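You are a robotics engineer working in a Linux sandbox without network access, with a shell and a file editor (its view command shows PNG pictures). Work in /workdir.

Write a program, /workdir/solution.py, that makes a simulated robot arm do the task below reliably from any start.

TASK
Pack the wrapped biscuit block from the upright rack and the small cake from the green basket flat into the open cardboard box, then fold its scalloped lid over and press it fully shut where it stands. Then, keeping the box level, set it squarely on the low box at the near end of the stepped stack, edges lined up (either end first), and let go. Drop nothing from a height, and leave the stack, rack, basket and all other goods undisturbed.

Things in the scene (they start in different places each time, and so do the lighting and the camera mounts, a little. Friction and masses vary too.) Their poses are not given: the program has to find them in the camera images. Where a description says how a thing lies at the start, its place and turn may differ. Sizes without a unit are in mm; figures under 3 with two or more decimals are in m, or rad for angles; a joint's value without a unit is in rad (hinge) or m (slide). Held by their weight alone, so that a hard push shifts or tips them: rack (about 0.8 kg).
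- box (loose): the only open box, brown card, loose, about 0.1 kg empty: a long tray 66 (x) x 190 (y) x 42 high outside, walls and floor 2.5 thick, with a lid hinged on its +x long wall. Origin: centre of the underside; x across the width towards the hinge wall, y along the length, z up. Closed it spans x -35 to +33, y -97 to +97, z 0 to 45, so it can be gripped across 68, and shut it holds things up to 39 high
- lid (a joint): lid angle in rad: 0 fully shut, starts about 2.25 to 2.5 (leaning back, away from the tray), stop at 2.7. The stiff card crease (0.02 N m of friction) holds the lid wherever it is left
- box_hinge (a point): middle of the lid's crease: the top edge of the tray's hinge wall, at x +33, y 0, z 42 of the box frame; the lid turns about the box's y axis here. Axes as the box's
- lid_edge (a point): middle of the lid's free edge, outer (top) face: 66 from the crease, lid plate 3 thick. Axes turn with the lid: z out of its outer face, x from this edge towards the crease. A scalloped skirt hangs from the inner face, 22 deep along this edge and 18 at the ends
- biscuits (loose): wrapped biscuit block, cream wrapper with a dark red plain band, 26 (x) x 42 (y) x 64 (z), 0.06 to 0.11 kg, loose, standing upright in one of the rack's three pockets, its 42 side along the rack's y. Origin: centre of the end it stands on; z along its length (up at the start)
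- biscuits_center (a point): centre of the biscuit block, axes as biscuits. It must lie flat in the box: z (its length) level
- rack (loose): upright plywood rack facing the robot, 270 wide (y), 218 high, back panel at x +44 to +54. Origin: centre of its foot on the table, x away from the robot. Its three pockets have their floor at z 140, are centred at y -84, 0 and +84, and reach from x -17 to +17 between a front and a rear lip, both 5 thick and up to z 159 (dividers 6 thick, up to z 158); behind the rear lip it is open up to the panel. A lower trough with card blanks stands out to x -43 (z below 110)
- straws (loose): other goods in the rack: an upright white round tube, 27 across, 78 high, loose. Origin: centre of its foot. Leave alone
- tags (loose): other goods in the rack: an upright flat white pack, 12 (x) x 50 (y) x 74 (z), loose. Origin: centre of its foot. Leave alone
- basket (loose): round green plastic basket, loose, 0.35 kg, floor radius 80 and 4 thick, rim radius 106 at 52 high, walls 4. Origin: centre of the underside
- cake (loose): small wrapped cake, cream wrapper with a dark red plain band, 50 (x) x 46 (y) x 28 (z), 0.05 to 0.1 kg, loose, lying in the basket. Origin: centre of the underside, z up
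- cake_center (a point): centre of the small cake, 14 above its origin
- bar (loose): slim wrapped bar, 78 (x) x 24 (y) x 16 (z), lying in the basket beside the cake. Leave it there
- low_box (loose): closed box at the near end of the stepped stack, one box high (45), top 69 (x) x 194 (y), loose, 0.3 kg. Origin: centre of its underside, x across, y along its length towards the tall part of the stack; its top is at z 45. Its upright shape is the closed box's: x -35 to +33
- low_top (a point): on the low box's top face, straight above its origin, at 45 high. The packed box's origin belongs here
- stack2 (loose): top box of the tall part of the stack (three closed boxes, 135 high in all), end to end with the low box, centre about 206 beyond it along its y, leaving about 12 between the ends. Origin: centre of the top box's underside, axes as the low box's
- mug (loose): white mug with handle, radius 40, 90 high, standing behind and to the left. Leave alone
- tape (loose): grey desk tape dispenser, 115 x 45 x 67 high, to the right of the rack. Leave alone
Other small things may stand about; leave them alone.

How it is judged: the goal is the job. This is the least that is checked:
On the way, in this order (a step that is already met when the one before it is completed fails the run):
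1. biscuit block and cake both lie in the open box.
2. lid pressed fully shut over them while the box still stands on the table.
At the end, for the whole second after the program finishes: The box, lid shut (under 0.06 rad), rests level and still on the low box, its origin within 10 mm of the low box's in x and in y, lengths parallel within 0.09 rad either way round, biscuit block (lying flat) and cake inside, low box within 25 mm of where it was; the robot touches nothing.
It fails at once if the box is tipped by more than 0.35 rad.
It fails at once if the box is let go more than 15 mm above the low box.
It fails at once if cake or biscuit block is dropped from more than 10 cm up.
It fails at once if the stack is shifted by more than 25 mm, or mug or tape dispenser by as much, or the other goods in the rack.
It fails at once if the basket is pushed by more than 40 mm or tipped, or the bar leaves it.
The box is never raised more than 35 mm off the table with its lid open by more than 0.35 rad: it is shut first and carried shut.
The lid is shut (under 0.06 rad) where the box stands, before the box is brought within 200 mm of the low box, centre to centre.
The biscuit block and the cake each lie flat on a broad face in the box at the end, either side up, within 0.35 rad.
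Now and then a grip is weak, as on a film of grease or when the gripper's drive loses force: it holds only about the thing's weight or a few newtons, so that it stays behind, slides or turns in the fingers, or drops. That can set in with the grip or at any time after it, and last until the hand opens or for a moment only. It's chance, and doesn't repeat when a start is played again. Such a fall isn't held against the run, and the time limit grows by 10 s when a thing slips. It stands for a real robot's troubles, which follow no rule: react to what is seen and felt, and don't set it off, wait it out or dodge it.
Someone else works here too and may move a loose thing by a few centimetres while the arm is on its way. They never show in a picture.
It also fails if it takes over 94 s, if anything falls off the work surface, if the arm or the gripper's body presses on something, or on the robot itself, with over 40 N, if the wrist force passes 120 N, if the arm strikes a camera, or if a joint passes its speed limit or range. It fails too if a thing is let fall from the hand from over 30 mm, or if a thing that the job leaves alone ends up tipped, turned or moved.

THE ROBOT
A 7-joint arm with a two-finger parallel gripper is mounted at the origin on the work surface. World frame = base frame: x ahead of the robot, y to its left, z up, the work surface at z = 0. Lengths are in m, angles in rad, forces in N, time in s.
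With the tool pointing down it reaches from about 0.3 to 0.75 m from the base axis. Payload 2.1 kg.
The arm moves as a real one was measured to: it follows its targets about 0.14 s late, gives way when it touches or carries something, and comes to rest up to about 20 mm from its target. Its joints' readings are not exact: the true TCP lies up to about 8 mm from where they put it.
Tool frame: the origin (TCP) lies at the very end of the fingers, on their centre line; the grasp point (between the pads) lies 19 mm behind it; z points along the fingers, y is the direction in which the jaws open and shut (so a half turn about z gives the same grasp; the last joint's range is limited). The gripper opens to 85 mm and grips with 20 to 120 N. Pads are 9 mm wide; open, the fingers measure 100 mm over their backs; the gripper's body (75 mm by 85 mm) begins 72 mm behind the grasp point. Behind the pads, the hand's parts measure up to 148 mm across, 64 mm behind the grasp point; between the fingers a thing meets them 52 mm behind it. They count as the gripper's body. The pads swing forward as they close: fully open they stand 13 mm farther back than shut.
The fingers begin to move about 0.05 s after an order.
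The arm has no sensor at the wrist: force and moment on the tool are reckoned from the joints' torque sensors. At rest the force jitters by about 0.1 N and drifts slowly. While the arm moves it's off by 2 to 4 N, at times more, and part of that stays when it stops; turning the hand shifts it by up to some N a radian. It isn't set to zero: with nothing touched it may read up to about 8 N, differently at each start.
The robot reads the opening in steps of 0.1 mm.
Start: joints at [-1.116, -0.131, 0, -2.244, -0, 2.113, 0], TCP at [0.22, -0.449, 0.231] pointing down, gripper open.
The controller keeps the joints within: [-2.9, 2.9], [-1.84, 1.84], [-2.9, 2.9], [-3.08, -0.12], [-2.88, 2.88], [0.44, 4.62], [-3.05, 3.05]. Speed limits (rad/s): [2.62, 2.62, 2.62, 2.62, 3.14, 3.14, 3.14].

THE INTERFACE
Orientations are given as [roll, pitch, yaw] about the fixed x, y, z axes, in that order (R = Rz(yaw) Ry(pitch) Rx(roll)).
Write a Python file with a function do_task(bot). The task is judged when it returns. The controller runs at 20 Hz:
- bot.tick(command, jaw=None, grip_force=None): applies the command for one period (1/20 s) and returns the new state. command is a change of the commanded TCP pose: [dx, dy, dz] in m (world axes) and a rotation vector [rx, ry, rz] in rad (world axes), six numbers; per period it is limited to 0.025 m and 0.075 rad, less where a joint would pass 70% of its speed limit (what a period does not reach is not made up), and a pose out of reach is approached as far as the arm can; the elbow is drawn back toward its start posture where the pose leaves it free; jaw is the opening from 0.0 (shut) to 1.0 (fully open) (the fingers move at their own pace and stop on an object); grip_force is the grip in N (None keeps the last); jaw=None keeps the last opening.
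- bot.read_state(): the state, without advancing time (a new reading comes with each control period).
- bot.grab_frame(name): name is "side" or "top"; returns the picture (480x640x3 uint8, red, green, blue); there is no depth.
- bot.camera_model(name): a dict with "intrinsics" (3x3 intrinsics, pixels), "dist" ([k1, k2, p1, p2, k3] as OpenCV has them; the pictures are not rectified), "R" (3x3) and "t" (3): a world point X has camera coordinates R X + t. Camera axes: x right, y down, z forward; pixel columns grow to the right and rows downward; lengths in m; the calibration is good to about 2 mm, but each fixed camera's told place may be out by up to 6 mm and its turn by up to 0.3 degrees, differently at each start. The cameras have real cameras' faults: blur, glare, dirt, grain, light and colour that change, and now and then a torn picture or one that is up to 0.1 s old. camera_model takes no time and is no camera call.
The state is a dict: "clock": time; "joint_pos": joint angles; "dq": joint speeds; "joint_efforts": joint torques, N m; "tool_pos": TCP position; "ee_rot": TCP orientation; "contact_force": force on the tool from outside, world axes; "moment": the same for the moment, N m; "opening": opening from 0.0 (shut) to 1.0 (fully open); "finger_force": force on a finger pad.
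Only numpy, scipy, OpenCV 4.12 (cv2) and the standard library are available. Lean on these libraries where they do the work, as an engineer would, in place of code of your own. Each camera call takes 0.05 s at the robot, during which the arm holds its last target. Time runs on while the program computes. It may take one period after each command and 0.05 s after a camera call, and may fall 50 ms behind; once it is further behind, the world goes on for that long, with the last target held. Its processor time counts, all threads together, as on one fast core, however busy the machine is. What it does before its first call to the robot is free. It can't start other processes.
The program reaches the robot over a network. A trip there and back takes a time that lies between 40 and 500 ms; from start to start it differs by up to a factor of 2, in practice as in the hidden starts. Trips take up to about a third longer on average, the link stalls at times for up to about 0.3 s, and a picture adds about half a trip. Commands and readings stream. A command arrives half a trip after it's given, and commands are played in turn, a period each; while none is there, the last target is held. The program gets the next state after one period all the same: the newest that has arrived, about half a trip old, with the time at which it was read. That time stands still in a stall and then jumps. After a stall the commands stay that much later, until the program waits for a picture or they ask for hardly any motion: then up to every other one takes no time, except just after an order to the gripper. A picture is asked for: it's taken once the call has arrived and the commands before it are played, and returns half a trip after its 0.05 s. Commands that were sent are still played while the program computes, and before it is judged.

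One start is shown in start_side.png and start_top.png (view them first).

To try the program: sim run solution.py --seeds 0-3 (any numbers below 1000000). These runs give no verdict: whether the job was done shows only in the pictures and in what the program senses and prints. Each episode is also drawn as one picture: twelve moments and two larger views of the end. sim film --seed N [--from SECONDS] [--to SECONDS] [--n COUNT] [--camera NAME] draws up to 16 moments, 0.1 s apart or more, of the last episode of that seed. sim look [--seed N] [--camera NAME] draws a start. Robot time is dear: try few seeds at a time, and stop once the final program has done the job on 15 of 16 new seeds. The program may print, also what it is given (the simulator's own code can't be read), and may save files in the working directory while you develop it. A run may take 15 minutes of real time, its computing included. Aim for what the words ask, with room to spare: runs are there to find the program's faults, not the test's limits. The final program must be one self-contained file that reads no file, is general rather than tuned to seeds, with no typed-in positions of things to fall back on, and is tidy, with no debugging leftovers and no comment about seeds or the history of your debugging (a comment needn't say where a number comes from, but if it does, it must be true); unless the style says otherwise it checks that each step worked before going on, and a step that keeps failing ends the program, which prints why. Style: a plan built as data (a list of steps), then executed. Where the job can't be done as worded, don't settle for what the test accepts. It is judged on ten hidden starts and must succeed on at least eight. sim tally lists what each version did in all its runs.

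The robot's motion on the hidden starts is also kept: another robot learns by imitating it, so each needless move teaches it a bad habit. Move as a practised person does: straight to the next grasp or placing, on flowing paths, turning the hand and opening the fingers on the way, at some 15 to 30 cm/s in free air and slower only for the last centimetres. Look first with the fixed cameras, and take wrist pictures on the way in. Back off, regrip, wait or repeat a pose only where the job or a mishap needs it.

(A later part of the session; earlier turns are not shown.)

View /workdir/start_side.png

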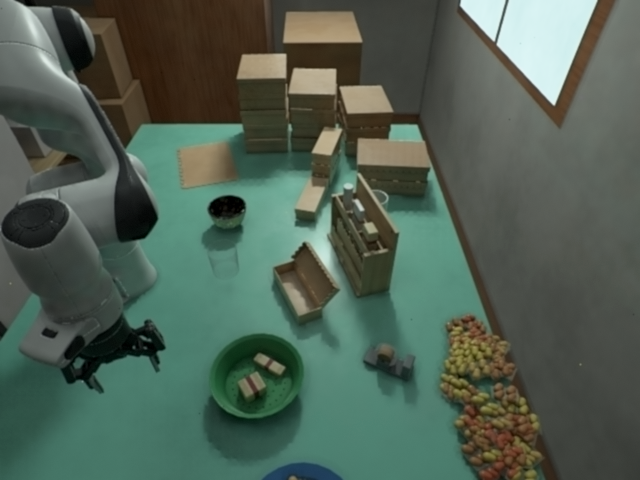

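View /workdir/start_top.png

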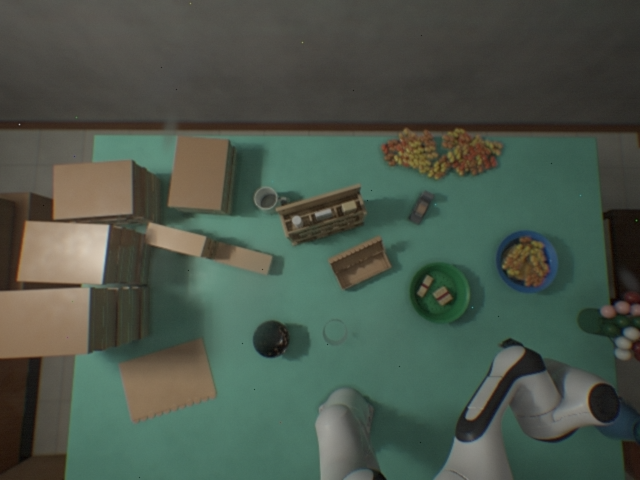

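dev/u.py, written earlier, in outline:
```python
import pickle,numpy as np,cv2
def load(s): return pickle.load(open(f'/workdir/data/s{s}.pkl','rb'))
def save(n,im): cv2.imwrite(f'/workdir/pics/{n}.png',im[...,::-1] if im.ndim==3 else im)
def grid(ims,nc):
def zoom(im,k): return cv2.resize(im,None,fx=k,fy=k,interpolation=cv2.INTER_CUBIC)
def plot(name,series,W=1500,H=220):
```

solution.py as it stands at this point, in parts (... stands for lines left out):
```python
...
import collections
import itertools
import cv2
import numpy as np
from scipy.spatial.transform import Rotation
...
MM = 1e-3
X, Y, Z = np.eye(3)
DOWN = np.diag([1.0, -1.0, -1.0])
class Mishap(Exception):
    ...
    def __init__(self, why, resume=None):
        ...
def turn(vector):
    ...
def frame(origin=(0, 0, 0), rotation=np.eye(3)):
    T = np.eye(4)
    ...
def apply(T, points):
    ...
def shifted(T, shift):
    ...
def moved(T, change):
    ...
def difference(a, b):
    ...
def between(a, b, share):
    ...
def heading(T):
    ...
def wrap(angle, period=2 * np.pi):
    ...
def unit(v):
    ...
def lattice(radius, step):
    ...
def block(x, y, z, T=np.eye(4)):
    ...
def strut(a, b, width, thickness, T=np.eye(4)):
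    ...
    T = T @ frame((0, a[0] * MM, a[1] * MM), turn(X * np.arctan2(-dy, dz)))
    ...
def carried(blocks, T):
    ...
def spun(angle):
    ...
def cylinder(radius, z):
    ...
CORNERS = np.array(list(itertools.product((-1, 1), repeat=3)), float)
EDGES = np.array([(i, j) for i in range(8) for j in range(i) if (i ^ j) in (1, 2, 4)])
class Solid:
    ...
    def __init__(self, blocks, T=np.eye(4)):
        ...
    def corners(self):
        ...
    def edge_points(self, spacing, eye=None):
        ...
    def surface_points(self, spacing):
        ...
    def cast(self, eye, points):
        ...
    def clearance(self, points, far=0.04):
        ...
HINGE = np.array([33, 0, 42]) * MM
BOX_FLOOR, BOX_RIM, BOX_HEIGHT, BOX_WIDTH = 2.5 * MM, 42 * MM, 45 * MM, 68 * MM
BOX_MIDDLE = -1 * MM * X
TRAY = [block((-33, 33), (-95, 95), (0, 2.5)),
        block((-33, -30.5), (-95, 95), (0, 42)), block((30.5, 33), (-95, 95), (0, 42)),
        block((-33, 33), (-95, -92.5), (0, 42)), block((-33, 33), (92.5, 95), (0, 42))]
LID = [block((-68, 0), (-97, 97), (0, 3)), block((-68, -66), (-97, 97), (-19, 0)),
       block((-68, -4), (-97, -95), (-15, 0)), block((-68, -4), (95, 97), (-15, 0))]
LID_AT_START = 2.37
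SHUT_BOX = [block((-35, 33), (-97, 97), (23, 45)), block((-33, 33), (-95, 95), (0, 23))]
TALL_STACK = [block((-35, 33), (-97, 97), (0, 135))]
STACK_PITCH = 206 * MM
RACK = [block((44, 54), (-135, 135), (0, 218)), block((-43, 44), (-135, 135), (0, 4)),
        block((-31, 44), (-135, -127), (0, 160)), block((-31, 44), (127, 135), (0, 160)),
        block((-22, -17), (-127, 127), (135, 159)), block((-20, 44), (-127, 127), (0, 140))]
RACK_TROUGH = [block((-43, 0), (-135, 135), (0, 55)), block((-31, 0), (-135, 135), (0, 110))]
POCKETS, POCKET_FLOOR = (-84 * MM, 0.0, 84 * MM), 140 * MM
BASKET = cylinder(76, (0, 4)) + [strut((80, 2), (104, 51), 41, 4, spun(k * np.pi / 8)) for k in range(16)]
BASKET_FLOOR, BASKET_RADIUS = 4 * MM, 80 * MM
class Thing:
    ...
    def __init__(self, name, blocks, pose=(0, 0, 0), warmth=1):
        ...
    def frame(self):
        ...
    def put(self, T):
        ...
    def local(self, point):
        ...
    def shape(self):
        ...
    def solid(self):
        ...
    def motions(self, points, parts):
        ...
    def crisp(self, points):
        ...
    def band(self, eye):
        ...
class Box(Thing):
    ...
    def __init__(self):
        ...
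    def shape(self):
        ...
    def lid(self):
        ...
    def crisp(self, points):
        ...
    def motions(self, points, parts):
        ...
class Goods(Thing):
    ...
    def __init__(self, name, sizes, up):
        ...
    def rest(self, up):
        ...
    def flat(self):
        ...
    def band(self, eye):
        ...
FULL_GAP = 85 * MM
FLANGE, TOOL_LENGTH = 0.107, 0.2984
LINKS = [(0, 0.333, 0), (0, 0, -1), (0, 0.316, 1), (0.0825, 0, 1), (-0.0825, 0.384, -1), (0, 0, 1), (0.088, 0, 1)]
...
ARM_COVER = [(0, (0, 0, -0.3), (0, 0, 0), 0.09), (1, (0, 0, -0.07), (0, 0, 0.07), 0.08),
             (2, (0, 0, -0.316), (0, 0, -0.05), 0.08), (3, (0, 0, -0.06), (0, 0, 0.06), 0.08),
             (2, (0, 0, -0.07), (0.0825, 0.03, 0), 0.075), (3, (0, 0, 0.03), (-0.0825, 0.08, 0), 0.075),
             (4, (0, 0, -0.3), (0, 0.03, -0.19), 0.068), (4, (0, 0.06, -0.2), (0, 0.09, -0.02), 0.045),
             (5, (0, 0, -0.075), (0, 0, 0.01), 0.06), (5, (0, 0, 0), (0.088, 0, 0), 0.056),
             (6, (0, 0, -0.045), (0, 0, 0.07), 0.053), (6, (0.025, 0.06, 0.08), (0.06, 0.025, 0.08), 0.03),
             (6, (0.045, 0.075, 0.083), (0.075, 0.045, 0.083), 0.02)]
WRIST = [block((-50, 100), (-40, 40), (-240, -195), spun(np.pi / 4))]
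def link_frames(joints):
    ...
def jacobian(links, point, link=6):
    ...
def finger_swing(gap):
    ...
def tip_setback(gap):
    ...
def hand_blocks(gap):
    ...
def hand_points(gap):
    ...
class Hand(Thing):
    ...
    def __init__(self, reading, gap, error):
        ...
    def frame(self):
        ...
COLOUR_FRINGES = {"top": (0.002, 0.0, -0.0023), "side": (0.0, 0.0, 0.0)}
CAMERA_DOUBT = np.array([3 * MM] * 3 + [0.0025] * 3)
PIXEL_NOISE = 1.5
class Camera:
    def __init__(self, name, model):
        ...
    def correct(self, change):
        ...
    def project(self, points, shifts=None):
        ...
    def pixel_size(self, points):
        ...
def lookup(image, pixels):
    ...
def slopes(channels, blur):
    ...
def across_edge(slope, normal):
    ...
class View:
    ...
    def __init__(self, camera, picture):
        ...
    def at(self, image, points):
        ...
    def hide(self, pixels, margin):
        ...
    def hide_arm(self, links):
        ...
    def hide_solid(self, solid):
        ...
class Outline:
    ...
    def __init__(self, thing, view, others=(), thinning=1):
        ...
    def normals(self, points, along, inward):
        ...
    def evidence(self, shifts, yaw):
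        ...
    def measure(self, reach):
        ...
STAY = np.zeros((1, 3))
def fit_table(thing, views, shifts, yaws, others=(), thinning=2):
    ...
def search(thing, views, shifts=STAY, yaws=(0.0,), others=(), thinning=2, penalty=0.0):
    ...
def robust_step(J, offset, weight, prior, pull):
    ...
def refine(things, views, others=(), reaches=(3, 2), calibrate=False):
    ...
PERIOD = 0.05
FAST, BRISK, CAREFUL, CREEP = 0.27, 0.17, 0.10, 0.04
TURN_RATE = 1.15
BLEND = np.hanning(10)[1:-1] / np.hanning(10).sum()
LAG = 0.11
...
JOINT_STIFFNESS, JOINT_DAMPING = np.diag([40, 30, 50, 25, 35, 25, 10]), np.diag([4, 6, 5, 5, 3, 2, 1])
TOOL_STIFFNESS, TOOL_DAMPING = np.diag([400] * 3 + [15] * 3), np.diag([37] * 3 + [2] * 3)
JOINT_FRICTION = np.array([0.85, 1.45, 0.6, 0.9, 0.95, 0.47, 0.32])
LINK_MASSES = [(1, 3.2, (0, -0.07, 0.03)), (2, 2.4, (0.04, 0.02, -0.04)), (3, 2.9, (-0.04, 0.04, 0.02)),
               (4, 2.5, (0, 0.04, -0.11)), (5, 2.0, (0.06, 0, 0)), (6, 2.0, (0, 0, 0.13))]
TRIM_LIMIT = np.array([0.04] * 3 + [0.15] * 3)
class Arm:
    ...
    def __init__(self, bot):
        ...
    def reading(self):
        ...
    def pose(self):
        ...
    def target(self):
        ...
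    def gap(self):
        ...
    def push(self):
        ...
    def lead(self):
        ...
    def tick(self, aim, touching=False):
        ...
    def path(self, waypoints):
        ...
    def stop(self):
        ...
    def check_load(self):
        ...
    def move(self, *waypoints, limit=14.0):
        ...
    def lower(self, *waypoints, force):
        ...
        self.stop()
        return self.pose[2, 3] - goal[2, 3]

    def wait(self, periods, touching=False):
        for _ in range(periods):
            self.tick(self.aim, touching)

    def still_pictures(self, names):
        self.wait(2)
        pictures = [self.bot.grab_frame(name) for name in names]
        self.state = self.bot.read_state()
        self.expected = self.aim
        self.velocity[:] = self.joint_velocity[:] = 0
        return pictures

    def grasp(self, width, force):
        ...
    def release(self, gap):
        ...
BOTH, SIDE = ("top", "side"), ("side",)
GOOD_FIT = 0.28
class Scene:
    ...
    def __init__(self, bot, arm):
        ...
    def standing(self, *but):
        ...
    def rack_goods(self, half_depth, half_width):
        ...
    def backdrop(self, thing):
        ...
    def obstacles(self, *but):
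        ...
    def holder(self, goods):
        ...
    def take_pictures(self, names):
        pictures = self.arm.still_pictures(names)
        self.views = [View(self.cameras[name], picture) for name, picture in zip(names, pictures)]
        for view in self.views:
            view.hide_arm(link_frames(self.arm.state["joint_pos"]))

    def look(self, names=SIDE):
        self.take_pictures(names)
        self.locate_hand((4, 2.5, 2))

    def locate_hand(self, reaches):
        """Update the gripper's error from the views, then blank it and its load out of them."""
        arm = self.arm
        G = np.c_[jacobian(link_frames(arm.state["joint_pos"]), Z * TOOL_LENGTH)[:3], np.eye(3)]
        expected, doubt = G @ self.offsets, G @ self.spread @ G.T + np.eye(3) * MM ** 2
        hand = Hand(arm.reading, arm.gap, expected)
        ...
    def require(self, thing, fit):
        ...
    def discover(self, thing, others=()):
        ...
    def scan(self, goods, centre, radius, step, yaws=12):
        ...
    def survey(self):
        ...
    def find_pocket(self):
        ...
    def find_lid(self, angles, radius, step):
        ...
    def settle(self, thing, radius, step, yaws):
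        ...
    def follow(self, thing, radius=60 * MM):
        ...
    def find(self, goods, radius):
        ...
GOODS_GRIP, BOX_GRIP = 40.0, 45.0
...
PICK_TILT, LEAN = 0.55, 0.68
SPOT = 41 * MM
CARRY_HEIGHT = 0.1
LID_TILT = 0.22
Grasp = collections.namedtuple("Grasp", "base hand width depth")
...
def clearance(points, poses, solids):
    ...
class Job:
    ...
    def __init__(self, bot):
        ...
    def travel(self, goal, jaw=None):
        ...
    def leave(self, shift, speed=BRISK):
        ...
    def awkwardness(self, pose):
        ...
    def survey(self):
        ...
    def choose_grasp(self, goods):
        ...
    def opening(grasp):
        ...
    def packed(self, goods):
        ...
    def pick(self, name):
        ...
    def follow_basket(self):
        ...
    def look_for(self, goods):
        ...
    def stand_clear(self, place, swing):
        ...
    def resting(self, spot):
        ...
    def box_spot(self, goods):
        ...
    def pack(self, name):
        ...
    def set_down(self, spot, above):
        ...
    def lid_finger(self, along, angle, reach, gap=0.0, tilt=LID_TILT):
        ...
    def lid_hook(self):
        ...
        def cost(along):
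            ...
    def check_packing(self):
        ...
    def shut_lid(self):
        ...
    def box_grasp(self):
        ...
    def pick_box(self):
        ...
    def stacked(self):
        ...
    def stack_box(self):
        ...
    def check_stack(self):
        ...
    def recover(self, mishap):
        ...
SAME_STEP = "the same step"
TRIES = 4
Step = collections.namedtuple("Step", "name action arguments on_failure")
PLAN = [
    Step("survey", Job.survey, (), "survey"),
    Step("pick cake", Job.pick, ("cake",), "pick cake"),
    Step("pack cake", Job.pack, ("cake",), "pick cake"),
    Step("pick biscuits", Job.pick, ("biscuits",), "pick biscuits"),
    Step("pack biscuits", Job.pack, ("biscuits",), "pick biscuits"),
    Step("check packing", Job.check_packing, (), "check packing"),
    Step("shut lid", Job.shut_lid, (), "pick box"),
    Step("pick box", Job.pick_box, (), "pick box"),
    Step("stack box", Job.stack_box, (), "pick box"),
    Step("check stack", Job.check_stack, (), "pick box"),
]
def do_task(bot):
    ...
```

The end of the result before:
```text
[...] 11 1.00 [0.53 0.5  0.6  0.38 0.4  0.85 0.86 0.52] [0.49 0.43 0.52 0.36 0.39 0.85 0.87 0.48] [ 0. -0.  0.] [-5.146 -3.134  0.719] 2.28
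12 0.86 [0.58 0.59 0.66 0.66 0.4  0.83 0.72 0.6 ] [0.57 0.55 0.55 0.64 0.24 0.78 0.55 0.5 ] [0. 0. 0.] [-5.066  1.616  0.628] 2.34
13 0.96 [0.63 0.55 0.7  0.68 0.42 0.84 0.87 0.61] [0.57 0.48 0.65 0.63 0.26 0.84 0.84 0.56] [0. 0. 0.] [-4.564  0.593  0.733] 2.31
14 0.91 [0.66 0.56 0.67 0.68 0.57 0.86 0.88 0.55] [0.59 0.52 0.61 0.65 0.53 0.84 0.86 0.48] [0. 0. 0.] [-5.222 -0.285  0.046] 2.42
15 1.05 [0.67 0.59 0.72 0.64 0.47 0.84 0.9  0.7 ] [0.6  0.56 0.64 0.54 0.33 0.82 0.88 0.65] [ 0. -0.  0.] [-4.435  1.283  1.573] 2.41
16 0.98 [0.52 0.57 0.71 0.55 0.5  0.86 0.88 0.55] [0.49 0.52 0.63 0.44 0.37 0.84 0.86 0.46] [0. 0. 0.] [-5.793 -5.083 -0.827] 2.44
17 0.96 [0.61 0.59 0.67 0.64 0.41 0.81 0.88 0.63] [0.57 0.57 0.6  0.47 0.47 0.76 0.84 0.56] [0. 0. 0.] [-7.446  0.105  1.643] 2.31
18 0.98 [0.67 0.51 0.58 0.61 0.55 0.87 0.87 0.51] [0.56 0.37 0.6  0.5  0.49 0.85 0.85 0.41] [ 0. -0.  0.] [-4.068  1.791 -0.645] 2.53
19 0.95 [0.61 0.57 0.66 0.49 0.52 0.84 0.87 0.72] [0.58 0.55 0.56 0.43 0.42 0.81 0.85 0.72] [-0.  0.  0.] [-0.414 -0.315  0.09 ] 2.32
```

```bash
cd /workdir/dev; mkdir -p ../logs; cat > hooks.py <<'E'

# ---- dev hooks
import pickle, copy, time, traceback
LOG=dict(ticks=[],looks=[],events=[])
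_do=do_task
def _wrap(cls,name,after):
    f=getattr(cls,name)
    def g(self,*a,**k):
        try: r=f(self,*a,**k)
        except Mishap as m:
            after(self,a,'MISHAP '+str(m)); raise
        after(self,a,r); return r
    setattr(cls,name,g)
J={}
def ev(s): LOG['events'].append('%5.1f %s'%(J['job'].arm.state['clock'],s))
def snap():
    sc=J['job'].scene
    if LOG['looks'] and not LOG['looks'][-1].get('closed'):
        LOG['looks'][-1].update(things=copy.deepcopy(sc.things),cams=copy.deepcopy(sc.cameras),error=sc.arm.error.copy(),held=sc.held and sc.held.name,grip=sc.grip,pocket=sc.pocket,offsets=sc.offsets.copy(),spread=sc.spread.copy())
_wrap(Job,'__init__',lambda s,a,r:J.update(job=s))
def _t(s,a,r):
    if LOG['looks'] and not LOG['looks'][-1].get('closed'): snap(); LOG['looks'][-1]['closed']=1
    LOG['ticks'].append((s.state,s.aim,s.expected,s.error.copy(),s.jaw,s.trim.copy(),s.push))
_wrap(Arm,'tick',_t)
_wrap(Arm,'still_pictures',lambda s,a,r:LOG['looks'].append(dict(pics=dict(zip(a[0],r)),state=s.state,before=copy.deepcopy(J['job'].scene.things))))
_wrap(Scene,'locate_hand',lambda s,a,r:ev('hand err %s miss %s dq %.3f'%(np.round(s.arm.error*1e3,1),np.round(difference(s.arm.reading,s.arm.aim)[:3]*1e3,1),np.abs(s.arm.state['dq']).max())))
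_settle=Scene.settle
def settle(s,t,*a,**k):
    p=t.pose.copy(); r=_settle(s,t,*a,**k); ev('  %s fit %.2f moved %s %s'%(t.name,r,np.round((t.pose-p)[:2]*1e3,1),np.round((t.pose-p)[2:],3))+(' lid %.2f'%t.pose[3] if len(p)>3 else ' in box %s'%np.round(s.box.local(t.frame[:3,3])*1e3) if isinstance(t,Goods) and s.holder(t) is s.box else '')); return r
Scene.settle=settle
_wrap(Arm,'lower',lambda s,a,r:ev('lower -> %s miss %s push %s'%(r if isinstance(r,str) else round(r*1e3,1),np.round(difference(s.pose,a[-1][0])*1e3,1),np.round(s.push,1))))
_wrap(Arm,'grasp',lambda s,a,r:ev('grasp %s gap %.1f force %.1f miss %s'%(r,s.gap*1e3,s.state['finger_force'],np.round(difference(s.reading,s.aim)*1e3,1))))
def do_task(bot):
    LOG['cam']={n:bot.camera_model(n) for n in BOTH}; tag='%.5f'%LOG['cam']['top']['t'][0]
    for i,st in enumerate(PLAN):
        def act(job,*a,st=st): ev('== '+st.name); return st.action(job,*a)
        PLAN[i]=st._replace(action=act)
    print('TAG',tag)
    try: _do(BOTWRAP(bot))
    except Exception: print(traceback.format_exc())
    snap()
    for l in LOG['looks']:
        for k in('things','before'): l[k]=[dict(t.__dict__) for t in l.get(k,[])]
        l['cams']={n:c.__dict__ for n,c in l.get('cams',{}).items()}
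    pickle.dump(LOG,open('/workdir/logs/raw_%s.pkl'%tag,'wb'))
BOTWRAP=lambda b:b
E
cat > go.sh <<'E'
#!/bin/bash
# go.sh seeds [extra hook file]
cd /workdir; cat solution.py dev/hooks.py $2 > dev/run.py; sim run dev/run.py --seeds $1 > dev/last.log; cat dev/last.log >> dev/all.log
python3 - <<'P'
import re,os
t=open('/workdir/dev/last.log').read()
for s,tag in re.findall(r'seed (\d+): (?!drawn).*?TAG (\S+)',t,re.S):
    try: os.rename(f'/workdir/logs/raw_{tag}.pkl',f'/workdir/logs/{s}.pkl')
    except Exception as e: print(e)
P
grep -v -e TAG -e 'printed:' dev/last.log | sed 's/peaks (.*limit): //'
E
chmod +x go.sh; cat > show.py <<'E'
import sys; sys.path.insert(0,'/workdir')
from u import *; from solution import *
np.set_printoptions(precision=3,suppress=True,linewidth=190)
def getlog(s): return pickle.load(open(f'/workdir/logs/{s}.pkl','rb'))
class FA:
    reading=Arm.reading; gap=Arm.gap; pose=Arm.pose
    def __init__(s,L,l): s.L=L; s.l=l; s.state=l['state']; s.error=l['error']
    def still_pictures(s,names): return [s.l['pics'][n] for n in names]
    def camera_model(s,n): return s.L['cam'][n]
def scene(L,i,key='things'):
    l=L['looks'][i]; a=FA(L,l); sc=Scene(a,a)
    for t,d in zip(sc.things,l[key]): t.__dict__.update({k:(v.copy() if hasattr(v,'copy') else v) for k,v in d.items() if k!='blocks' or isinstance(t,Goods)})
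    for n,c in sc.cameras.items(): c.__dict__.update(l['cams'][n])
    sc.held=next((t for t in sc.things if t.name==l['held']),None); sc.grip=l['grip']; sc.pocket=l['pocket']; sc.offsets=l['offsets'].copy(); sc.spread=l['spread'].copy()
    sc.take_pictures(tuple(l['pics'])); return sc
def looks(s,name='a',idx=None,k=4,size=(120,120),dots=True):
    L=getlog(s); A=[]
    for i,l in enumerate(L['looks']):
        if (i==0 and idx is None) or (idx and i not in idx): continue
        sc=scene(L,i); h=Hand(sc.arm.reading,sc.arm.gap,sc.arm.error)
        for v in sc.views:
            th=[t for t in sc.things if t is not sc.held and t is not sc.basket and t is not sc.rack and not (isinstance(t,Goods) and sc.box.pose[3]<1)]+[h]
            im=overlay(l['pics'][v.camera.name],v,th if dots else [h],k=k,size=size,centre=sc.arm.pose[:3,3]-Z*.02); cv2.putText(im,'%d %.1fs'%(i,l['state']['clock']),(3,18),0,.6,(255,255,0),2); A.append(im)
    save(name,grid(A,4))
def ticks(s,name='b',t0=0,t1=200):
    T=[x for x in getlog(s)['ticks'] if t0<=x[0]['clock']<=t1]; t=[x[0]['clock'] for x in T]
    R=[frame(x[0]['tool_pos'],Rotation.from_euler('xyz',x[0]['ee_rot']).as_matrix()) for x in T]; e=np.array([difference(r,x[2]) for r,x in zip(R,T)])
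    plot(name,[('pos',t,[r[:3,3] for r in R]),('err mm',t,np.clip(e[:,:3]*1e3,-15,15)),('rot err',t,np.clip(e[:,3:],-.05,.05)),('F',t,[x[0]['contact_force'] for x in T]),('gap, finger force',t,[(x[0]['opening']*85,x[0]['finger_force']) for x in T]),('q',t,[x[0]['joint_pos'] for x in T])],W=1900,H=230)
if __name__=='__main__':
    for s in sys.argv[1:]: print('seed',s); print('\n'.join(getlog(s)['events']))
    looks(sys.argv[1]); ticks(sys.argv[1])
E
./go.sh 0; python3 show.py 0
```

```text
seed 0: ran (50.36 s, 0.73 s of it while the program computed)
  {'wrist_N': 24.38, 'joint_speed': 0.41}
    20.5 s, pick box: the hand bumped into something
    22.8 s, pick box: the lid is not shut
    34.4 s, check stack: the box is -6.2 mm across, -31.1 mm along and 0.016 rad off the low box
    41.5 s, check stack: the box is 3.7 mm across, -6.3 mm along and -0.040 rad off the low box
    done: the box is 3.2 mm across, -2.7 mm along and -0.030 rad off the low box, lid at -0.07 rad
seed 0 drawn, picture: /workdir/pics/film_23_0.png
1 run
seed 0
  0.0 == survey
  0.4 hand err [-2.2 -0.4 -0. ] miss [-0. -0.  0.] dq 0.004
  0.4 == pick cake
  2.6 hand err [-3.9 -1.4 -1.1] miss [ 1.   0.1 -2.9] dq 0.047
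  2.6   bar fit 0.89 moved [-0.  -0.1] [-0.001]
  2.6   cake fit 0.84 moved [0.1 0.3] [-0.015]
  4.1 grasp None gap 48.1 force 42.4 miss [ 1.3 -0.6 -1.1 -3.3 -0.2  2.3]
  4.1 == pack cake
  6.3 hand err [-2.3 -1.7 -0.9] miss [-1.4  0.5 -0.8] dq 0.067
  6.3   box fit 0.52 moved [-1.1  0.9] [0.013 0.028] lid 2.47
  7.6 lower -> -1.6 miss [ 0.9  0.4 -1.6 -0.9 -0.1  2.4] push [-2.2  1.7 11.2]
  7.8 == pick biscuits
  9.8 hand err [-1.4 -4.8 -0.9] miss [-0.5 -0.1 -4.5] dq 0.004
  9.8   rack fit 0.56 moved [-0.1 -0.1] [0.]
  9.8   biscuit block fit 0.67 moved [-0.4  1.1] [0.039]
 11.3 grasp None gap 40.0 force 42.8 miss [ 2.  -0.6 -1.5 -1.6 -3.1  1.1]
 11.3 == pack biscuits
 13.7 hand err [-0.5 -3.8 -0.7] miss [ 1.8  2.5 -4. ] dq 0.053
 13.7   box fit 0.55 moved [ 0.5 -0. ] [-0.007 -0.014] lid 2.45
 14.8 lower -> -0.6 miss [-0.1  0.  -0.6  1.4  2.9  1. ] push [-2.   2.6 10.4]
 15.0 == check packing
 17.7 hand err [-1.5 -3.9 -0.7] miss [ 0.3 -2.3 -4.7] dq 0.014
 17.7   box fit 0.53 moved [ 0.2 -0.9] [-0.003 -0.013] lid 2.44
 17.7   cake fit 0.51 moved [-6.8  1. ] [-0.057] in box [ -7. -41.   2.]
 17.7   biscuit block fit 0.53 moved [-3.5  3.4] [-0.06] in box [-6. 44.  2.]
 17.7 == shut lid
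 20.3 lower -> 0.2 miss [  2.4   2.4   0.2   0.8 -11.3   3.4] push [-18.    4.6  47.4]
 20.3 == pick box
 20.5 == pick box
 22.8 hand err [-1.6 -3.5 -0.7] miss [ 1.1  0.6 -1.4] dq 0.059
 22.8   box fit 0.65 moved [-11.5  30.6] [-0.008  0.154] lid 0.15
 22.8 == shut lid
 25.2 lower -> -10.9 miss [ -3.4   2.3 -10.9   1.2   0.4 -10.5] push [ 0.6  1.  -1.5]
 25.2 == pick box
 27.3 hand err [-1.5 -3.4 -0.6] miss [ 4.3 -0.6 -4.9] dq 0.104
 27.3   box fit 0.67 moved [ 0.8 -0.1] [-0.     0.036] lid 0.04
 28.8 grasp None gap 66.8 force 49.3 miss [ 2.7 -0.3  0.5 -0.2 -2.4  2.6]
 28.8 == stack box
 31.5 hand err [ 1.  -3.5 -0.5] miss [ 3.5  4.2 -5.6] dq 0.058
 31.5   low box fit 0.34 moved [ 2.3 -1.8] [-0.054]
 32.7 lower -> 0.5 miss [-1.8 -0.   0.5  1.1  2.5 -0.7] push [-2.8 -4.5 17.2]
 33.1 == check stack
 34.4 hand err [ 3.2 -3.8 -0.7] miss [ 0.7 -0.4  0.7] dq 0.004
 34.4   box fit 0.53 moved [  3.9 -29.8] [-0.021 -0.008] lid 0.03
 34.4 == pick box
 35.8 hand err [ 1.3 -3.5 -0.1] miss [ 1.4  0.5 -2.6] dq 0.016
 35.8   box fit 0.53 moved [ 0.1 -0.3] [0.   0.01] lid 0.04
 37.2 grasp None gap 66.8 force 49.4 miss [ 0.4  0.9 -0.7  0.5 -0.9  2.8]
 37.2 == stack box
 38.6 hand err [ 2.5 -4.4 -1.2] miss [-0.8  1.  -3.6] dq 0.007
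 38.6   low box fit 0.36 moved [-15.8  26. ] [0.08]
 40.0 lower -> 4.8 miss [ 3.  -9.1  4.8 -4.4 -0.  -1.4] push [-4.6 -7.7 13.6]
 40.3 == check stack
 41.5 hand err [ 3.2 -4.1 -0.9] miss [-0.7 -0.2 -1.4] dq 0.003
 41.5   box fit 0.57 moved [ 5.6 -6.1] [-0.025 -0.098] lid -0.06
 41.5 == pick box
 42.9 hand err [ 3.  -4.3 -0.9] miss [ 0.2  1.2 -2.7] dq 0.025
 42.9   box fit 0.61 moved [0.4 0.9] [-0.004 -0.001] lid -0.07
 44.4 grasp None gap 67.2 force 50.0 miss [ 0.1 -0.2 -0.7  0.   0.3  1.8]
 44.4 == stack box
 45.9 hand err [ 3.1 -4.4 -1. ] miss [-0.8 -2.2 -2.9] dq 0.002
 45.9   low box fit 0.39 moved [  2.  -13.1] [-0.001]
 47.5 lower -> -7.7 miss [ 0.5  2.4 -7.7  2.9 -2.4  2.2] push [-1.8  0.3  5.9]
 47.8 == check stack
 49.0 hand err [ 3.3 -4.3 -0.9] miss [-0.1 -0.3 -0.9] dq 0.002
 49.0   box fit 0.59 moved [3.7 2.4] [-0.001 -0.011] lid -0.08
```

View /workdir/pics/a.png

View /workdir/pics/b.png

```bash
cd /workdir; sim film --seed 0 --from 17.8 --to 21.5 --n 16 --camera side
```

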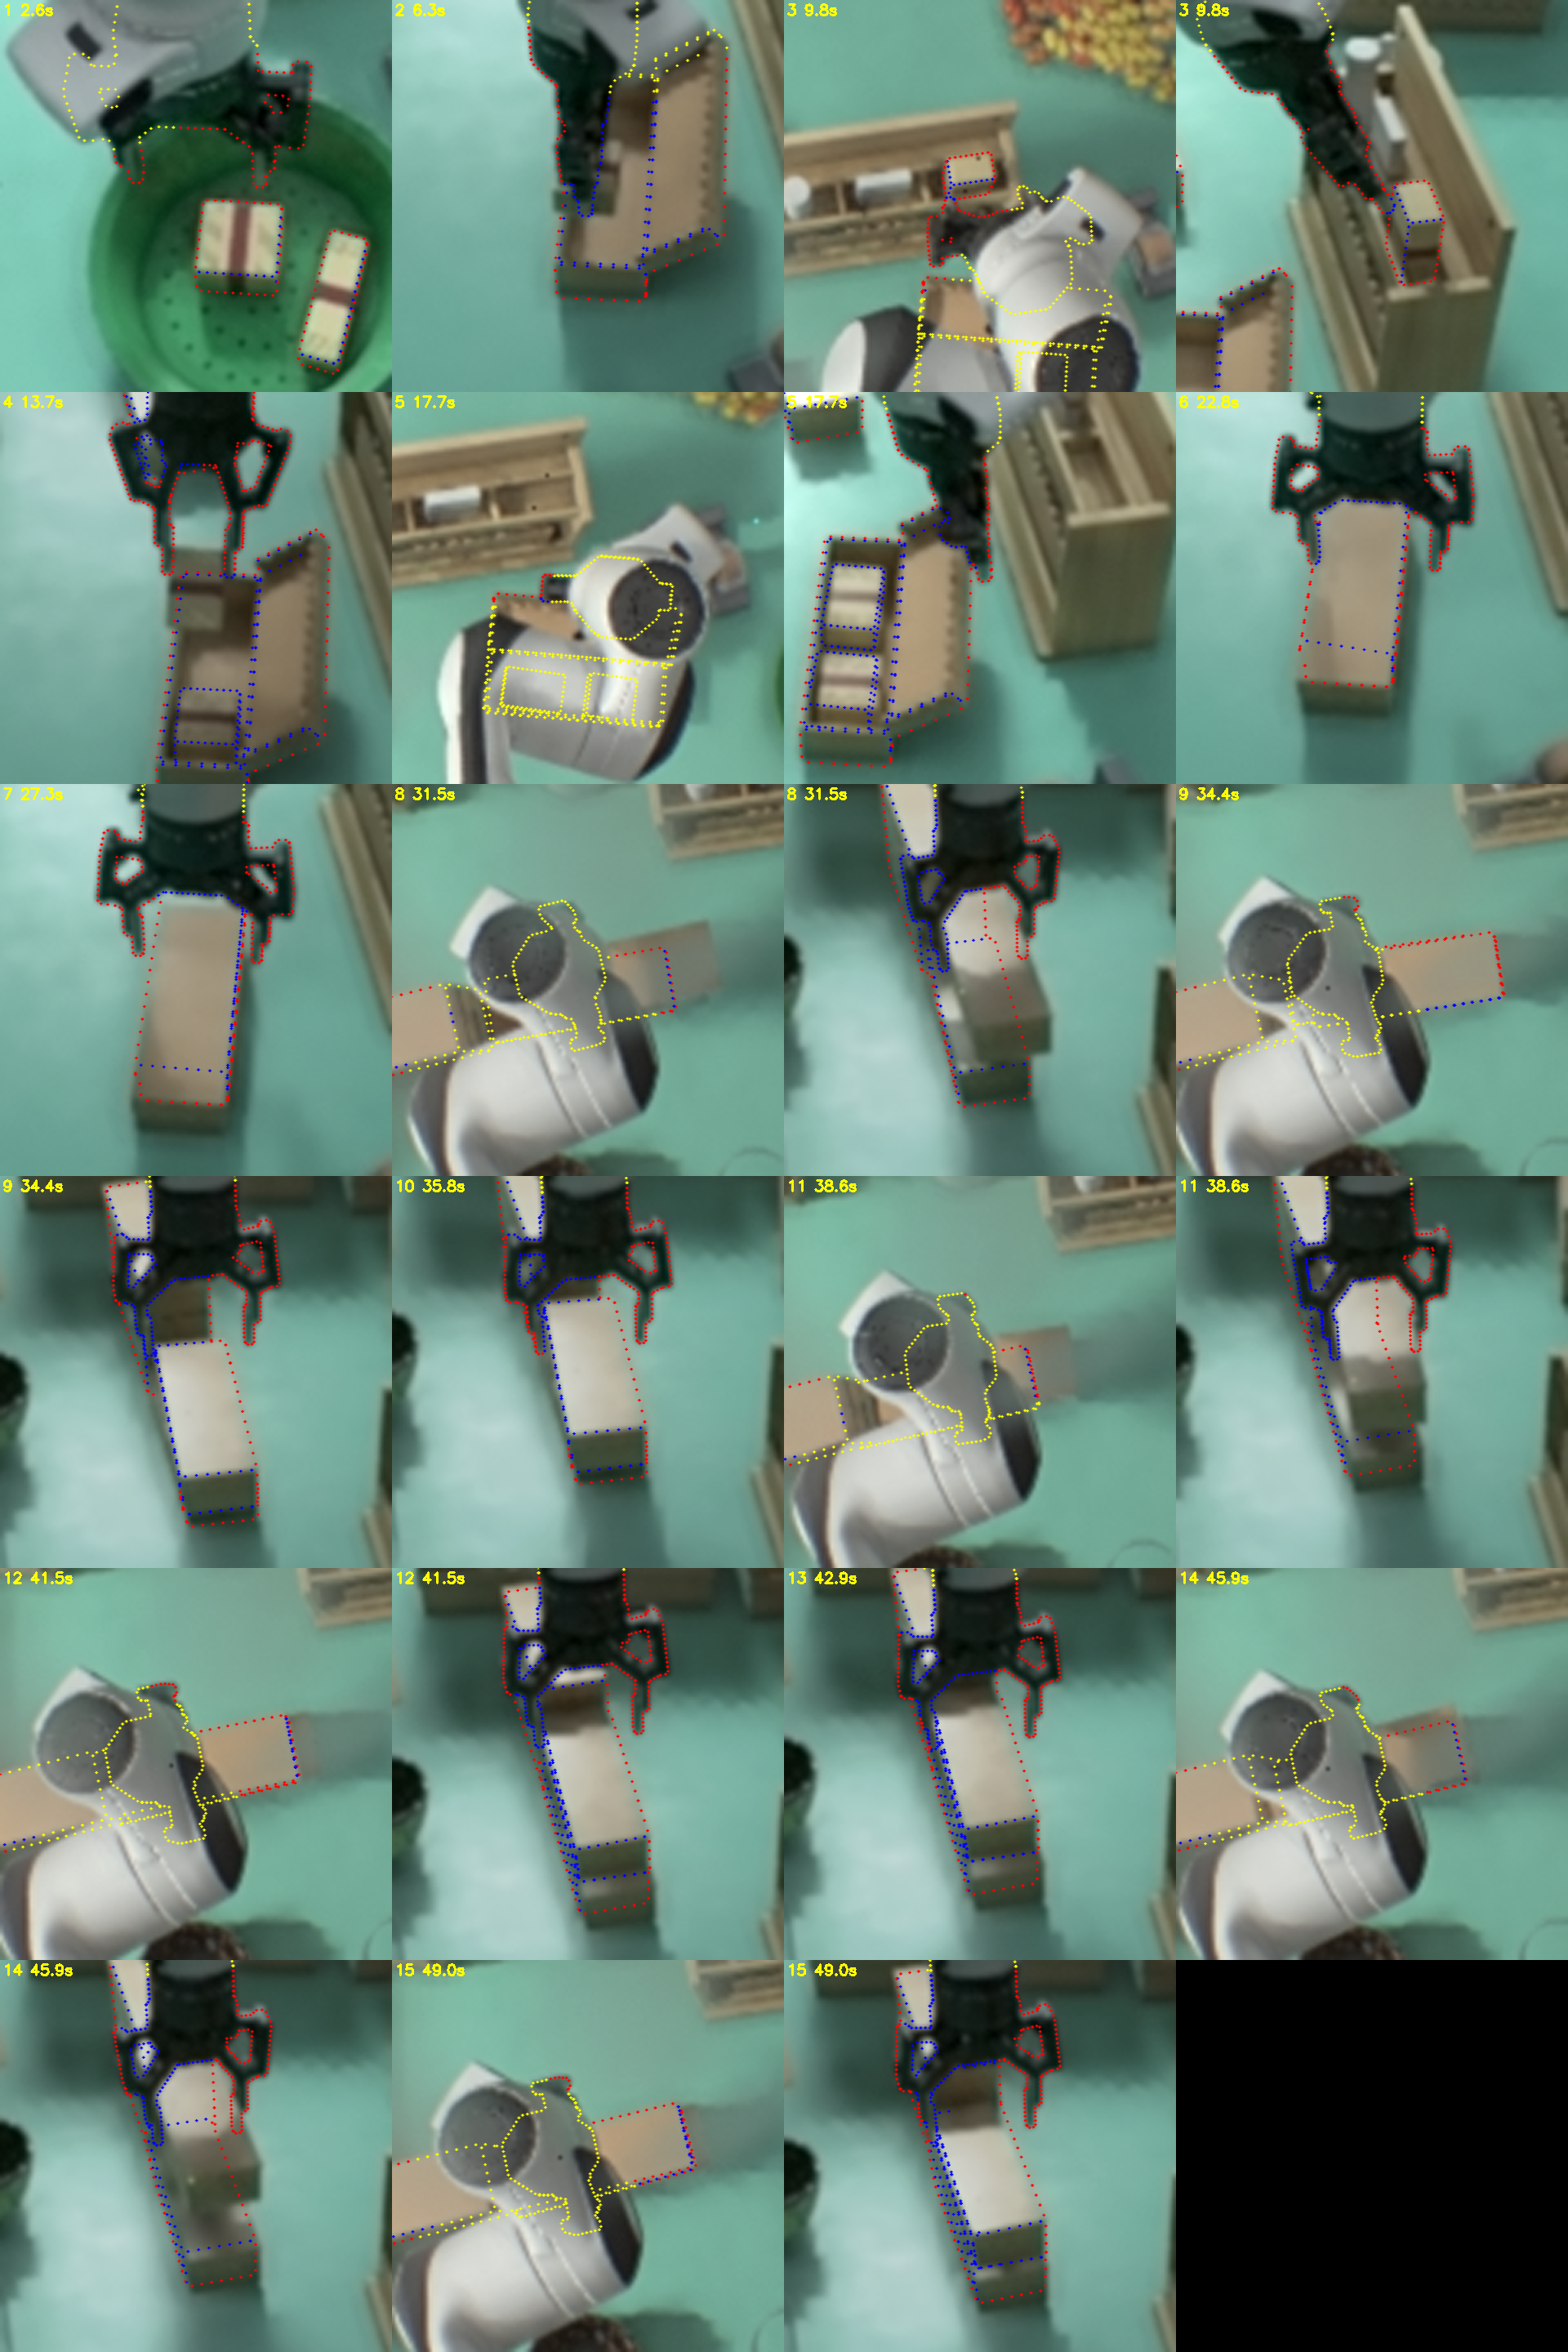

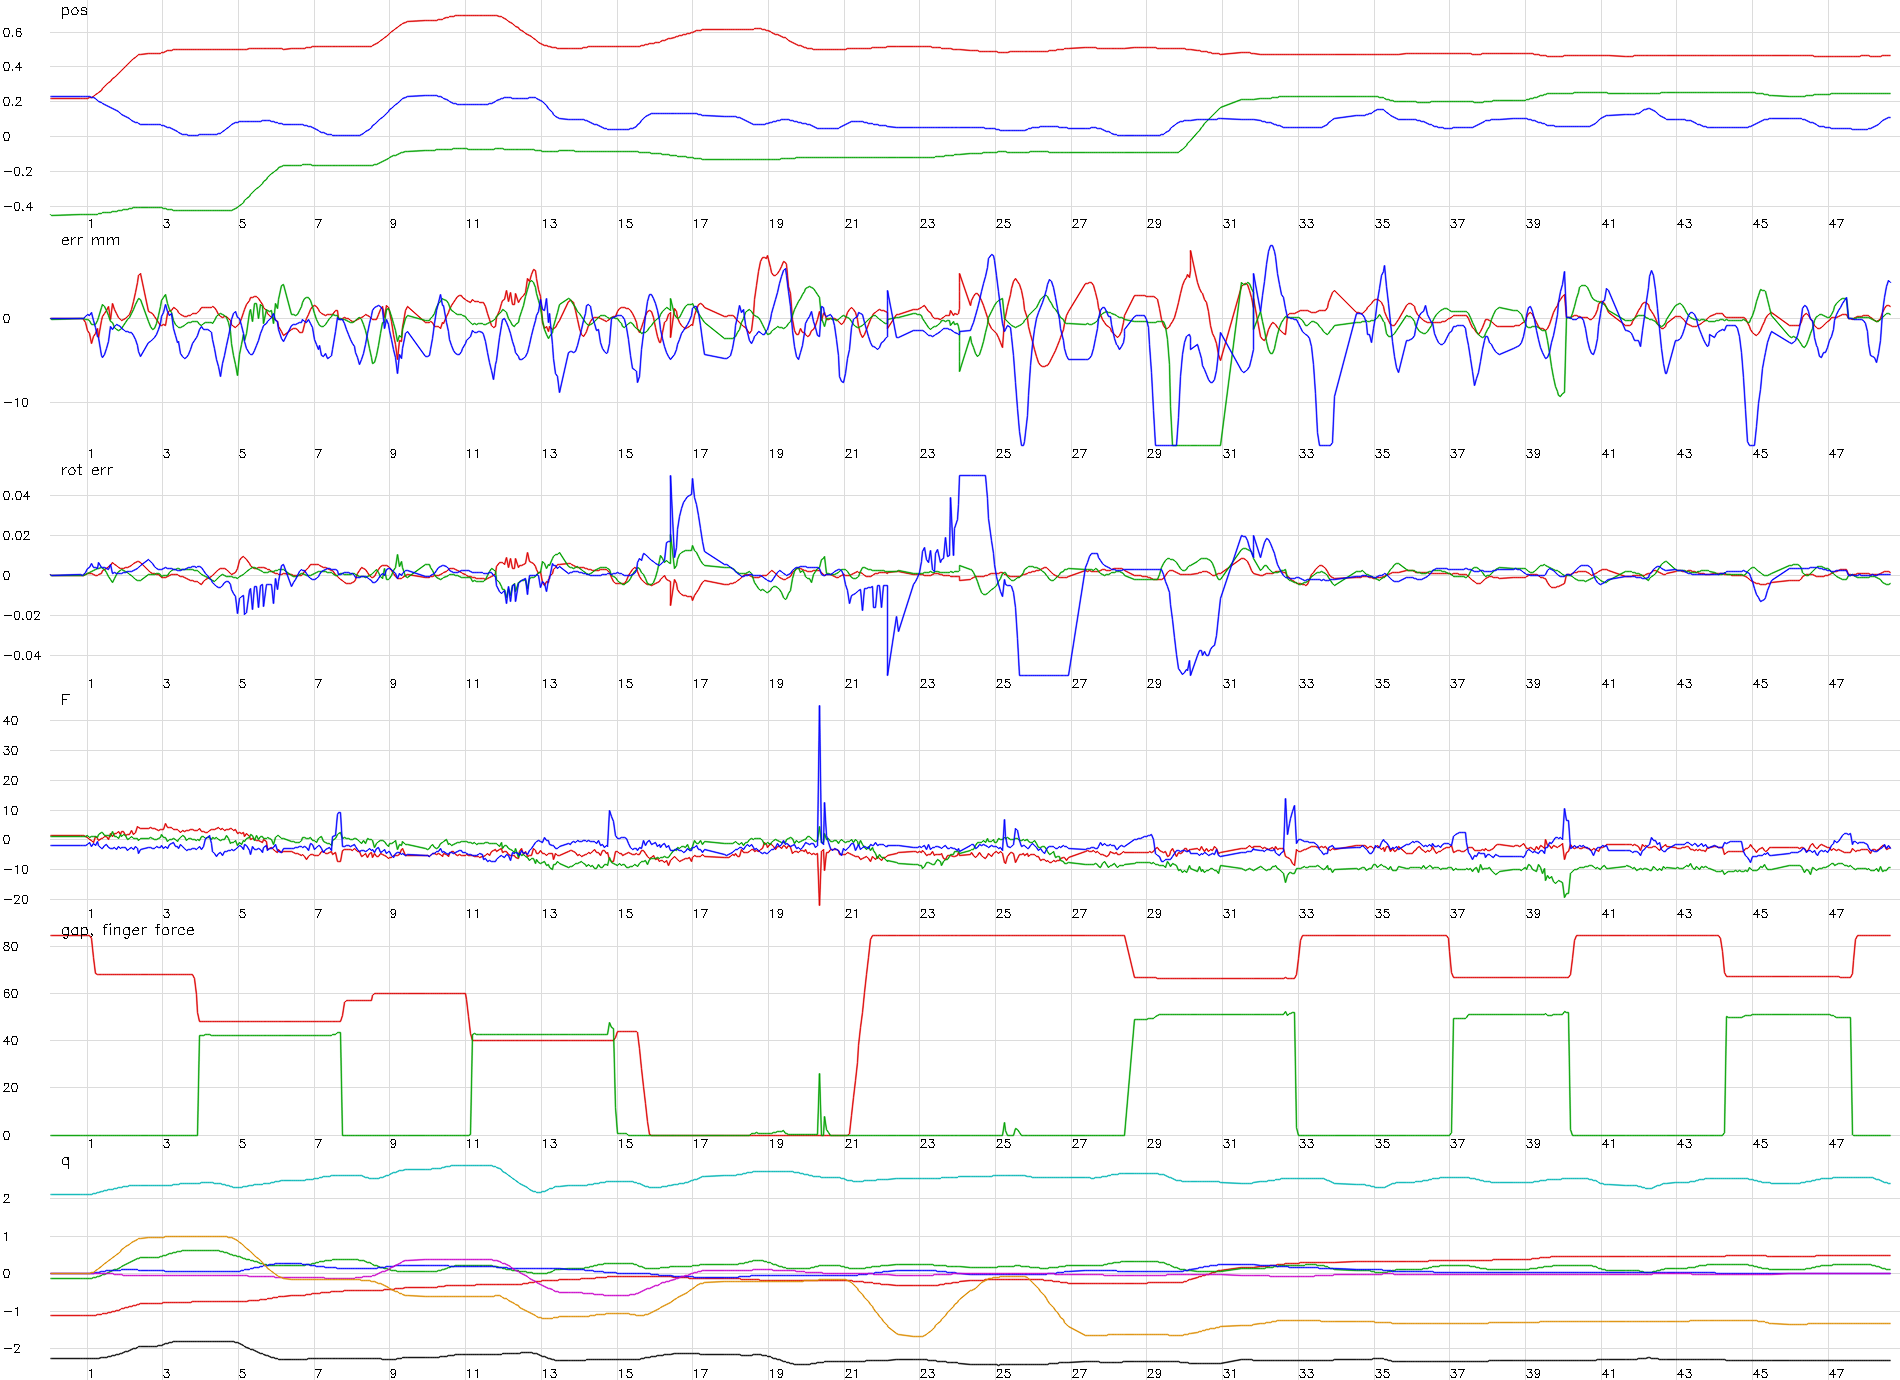

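```text
picture: /workdir/pics/part_0_0.png
```

View /workdir/pics/part_0_0.png

```bash
cd /workdir/dev; python3 - <<'E'
from show import *
L=getlog(0); A=[]
for i in (2,4,5):
    sc=scene(L,i); v=sc.views[-1]; pic=L['looks'][i]['pics']['side']; c=sc.box.frame[:3,3]+Z*.05
    th=[sc.box]+[t for t in (sc.cake,sc.biscuits) if sc.holder(t) is sc.box]
    if sc.held: g=Thing('g',carried(sc.held.shape(),sc.arm.pose@sc.grip)); g.spacing=.005; th.append(g)
    A.append(overlay(pic,v,th,k=8,size=(80,110),centre=c))
save('a',np.hstack(A)); ticks(0,'b',17.5,21)
E
```

View /workdir/pics/a.png

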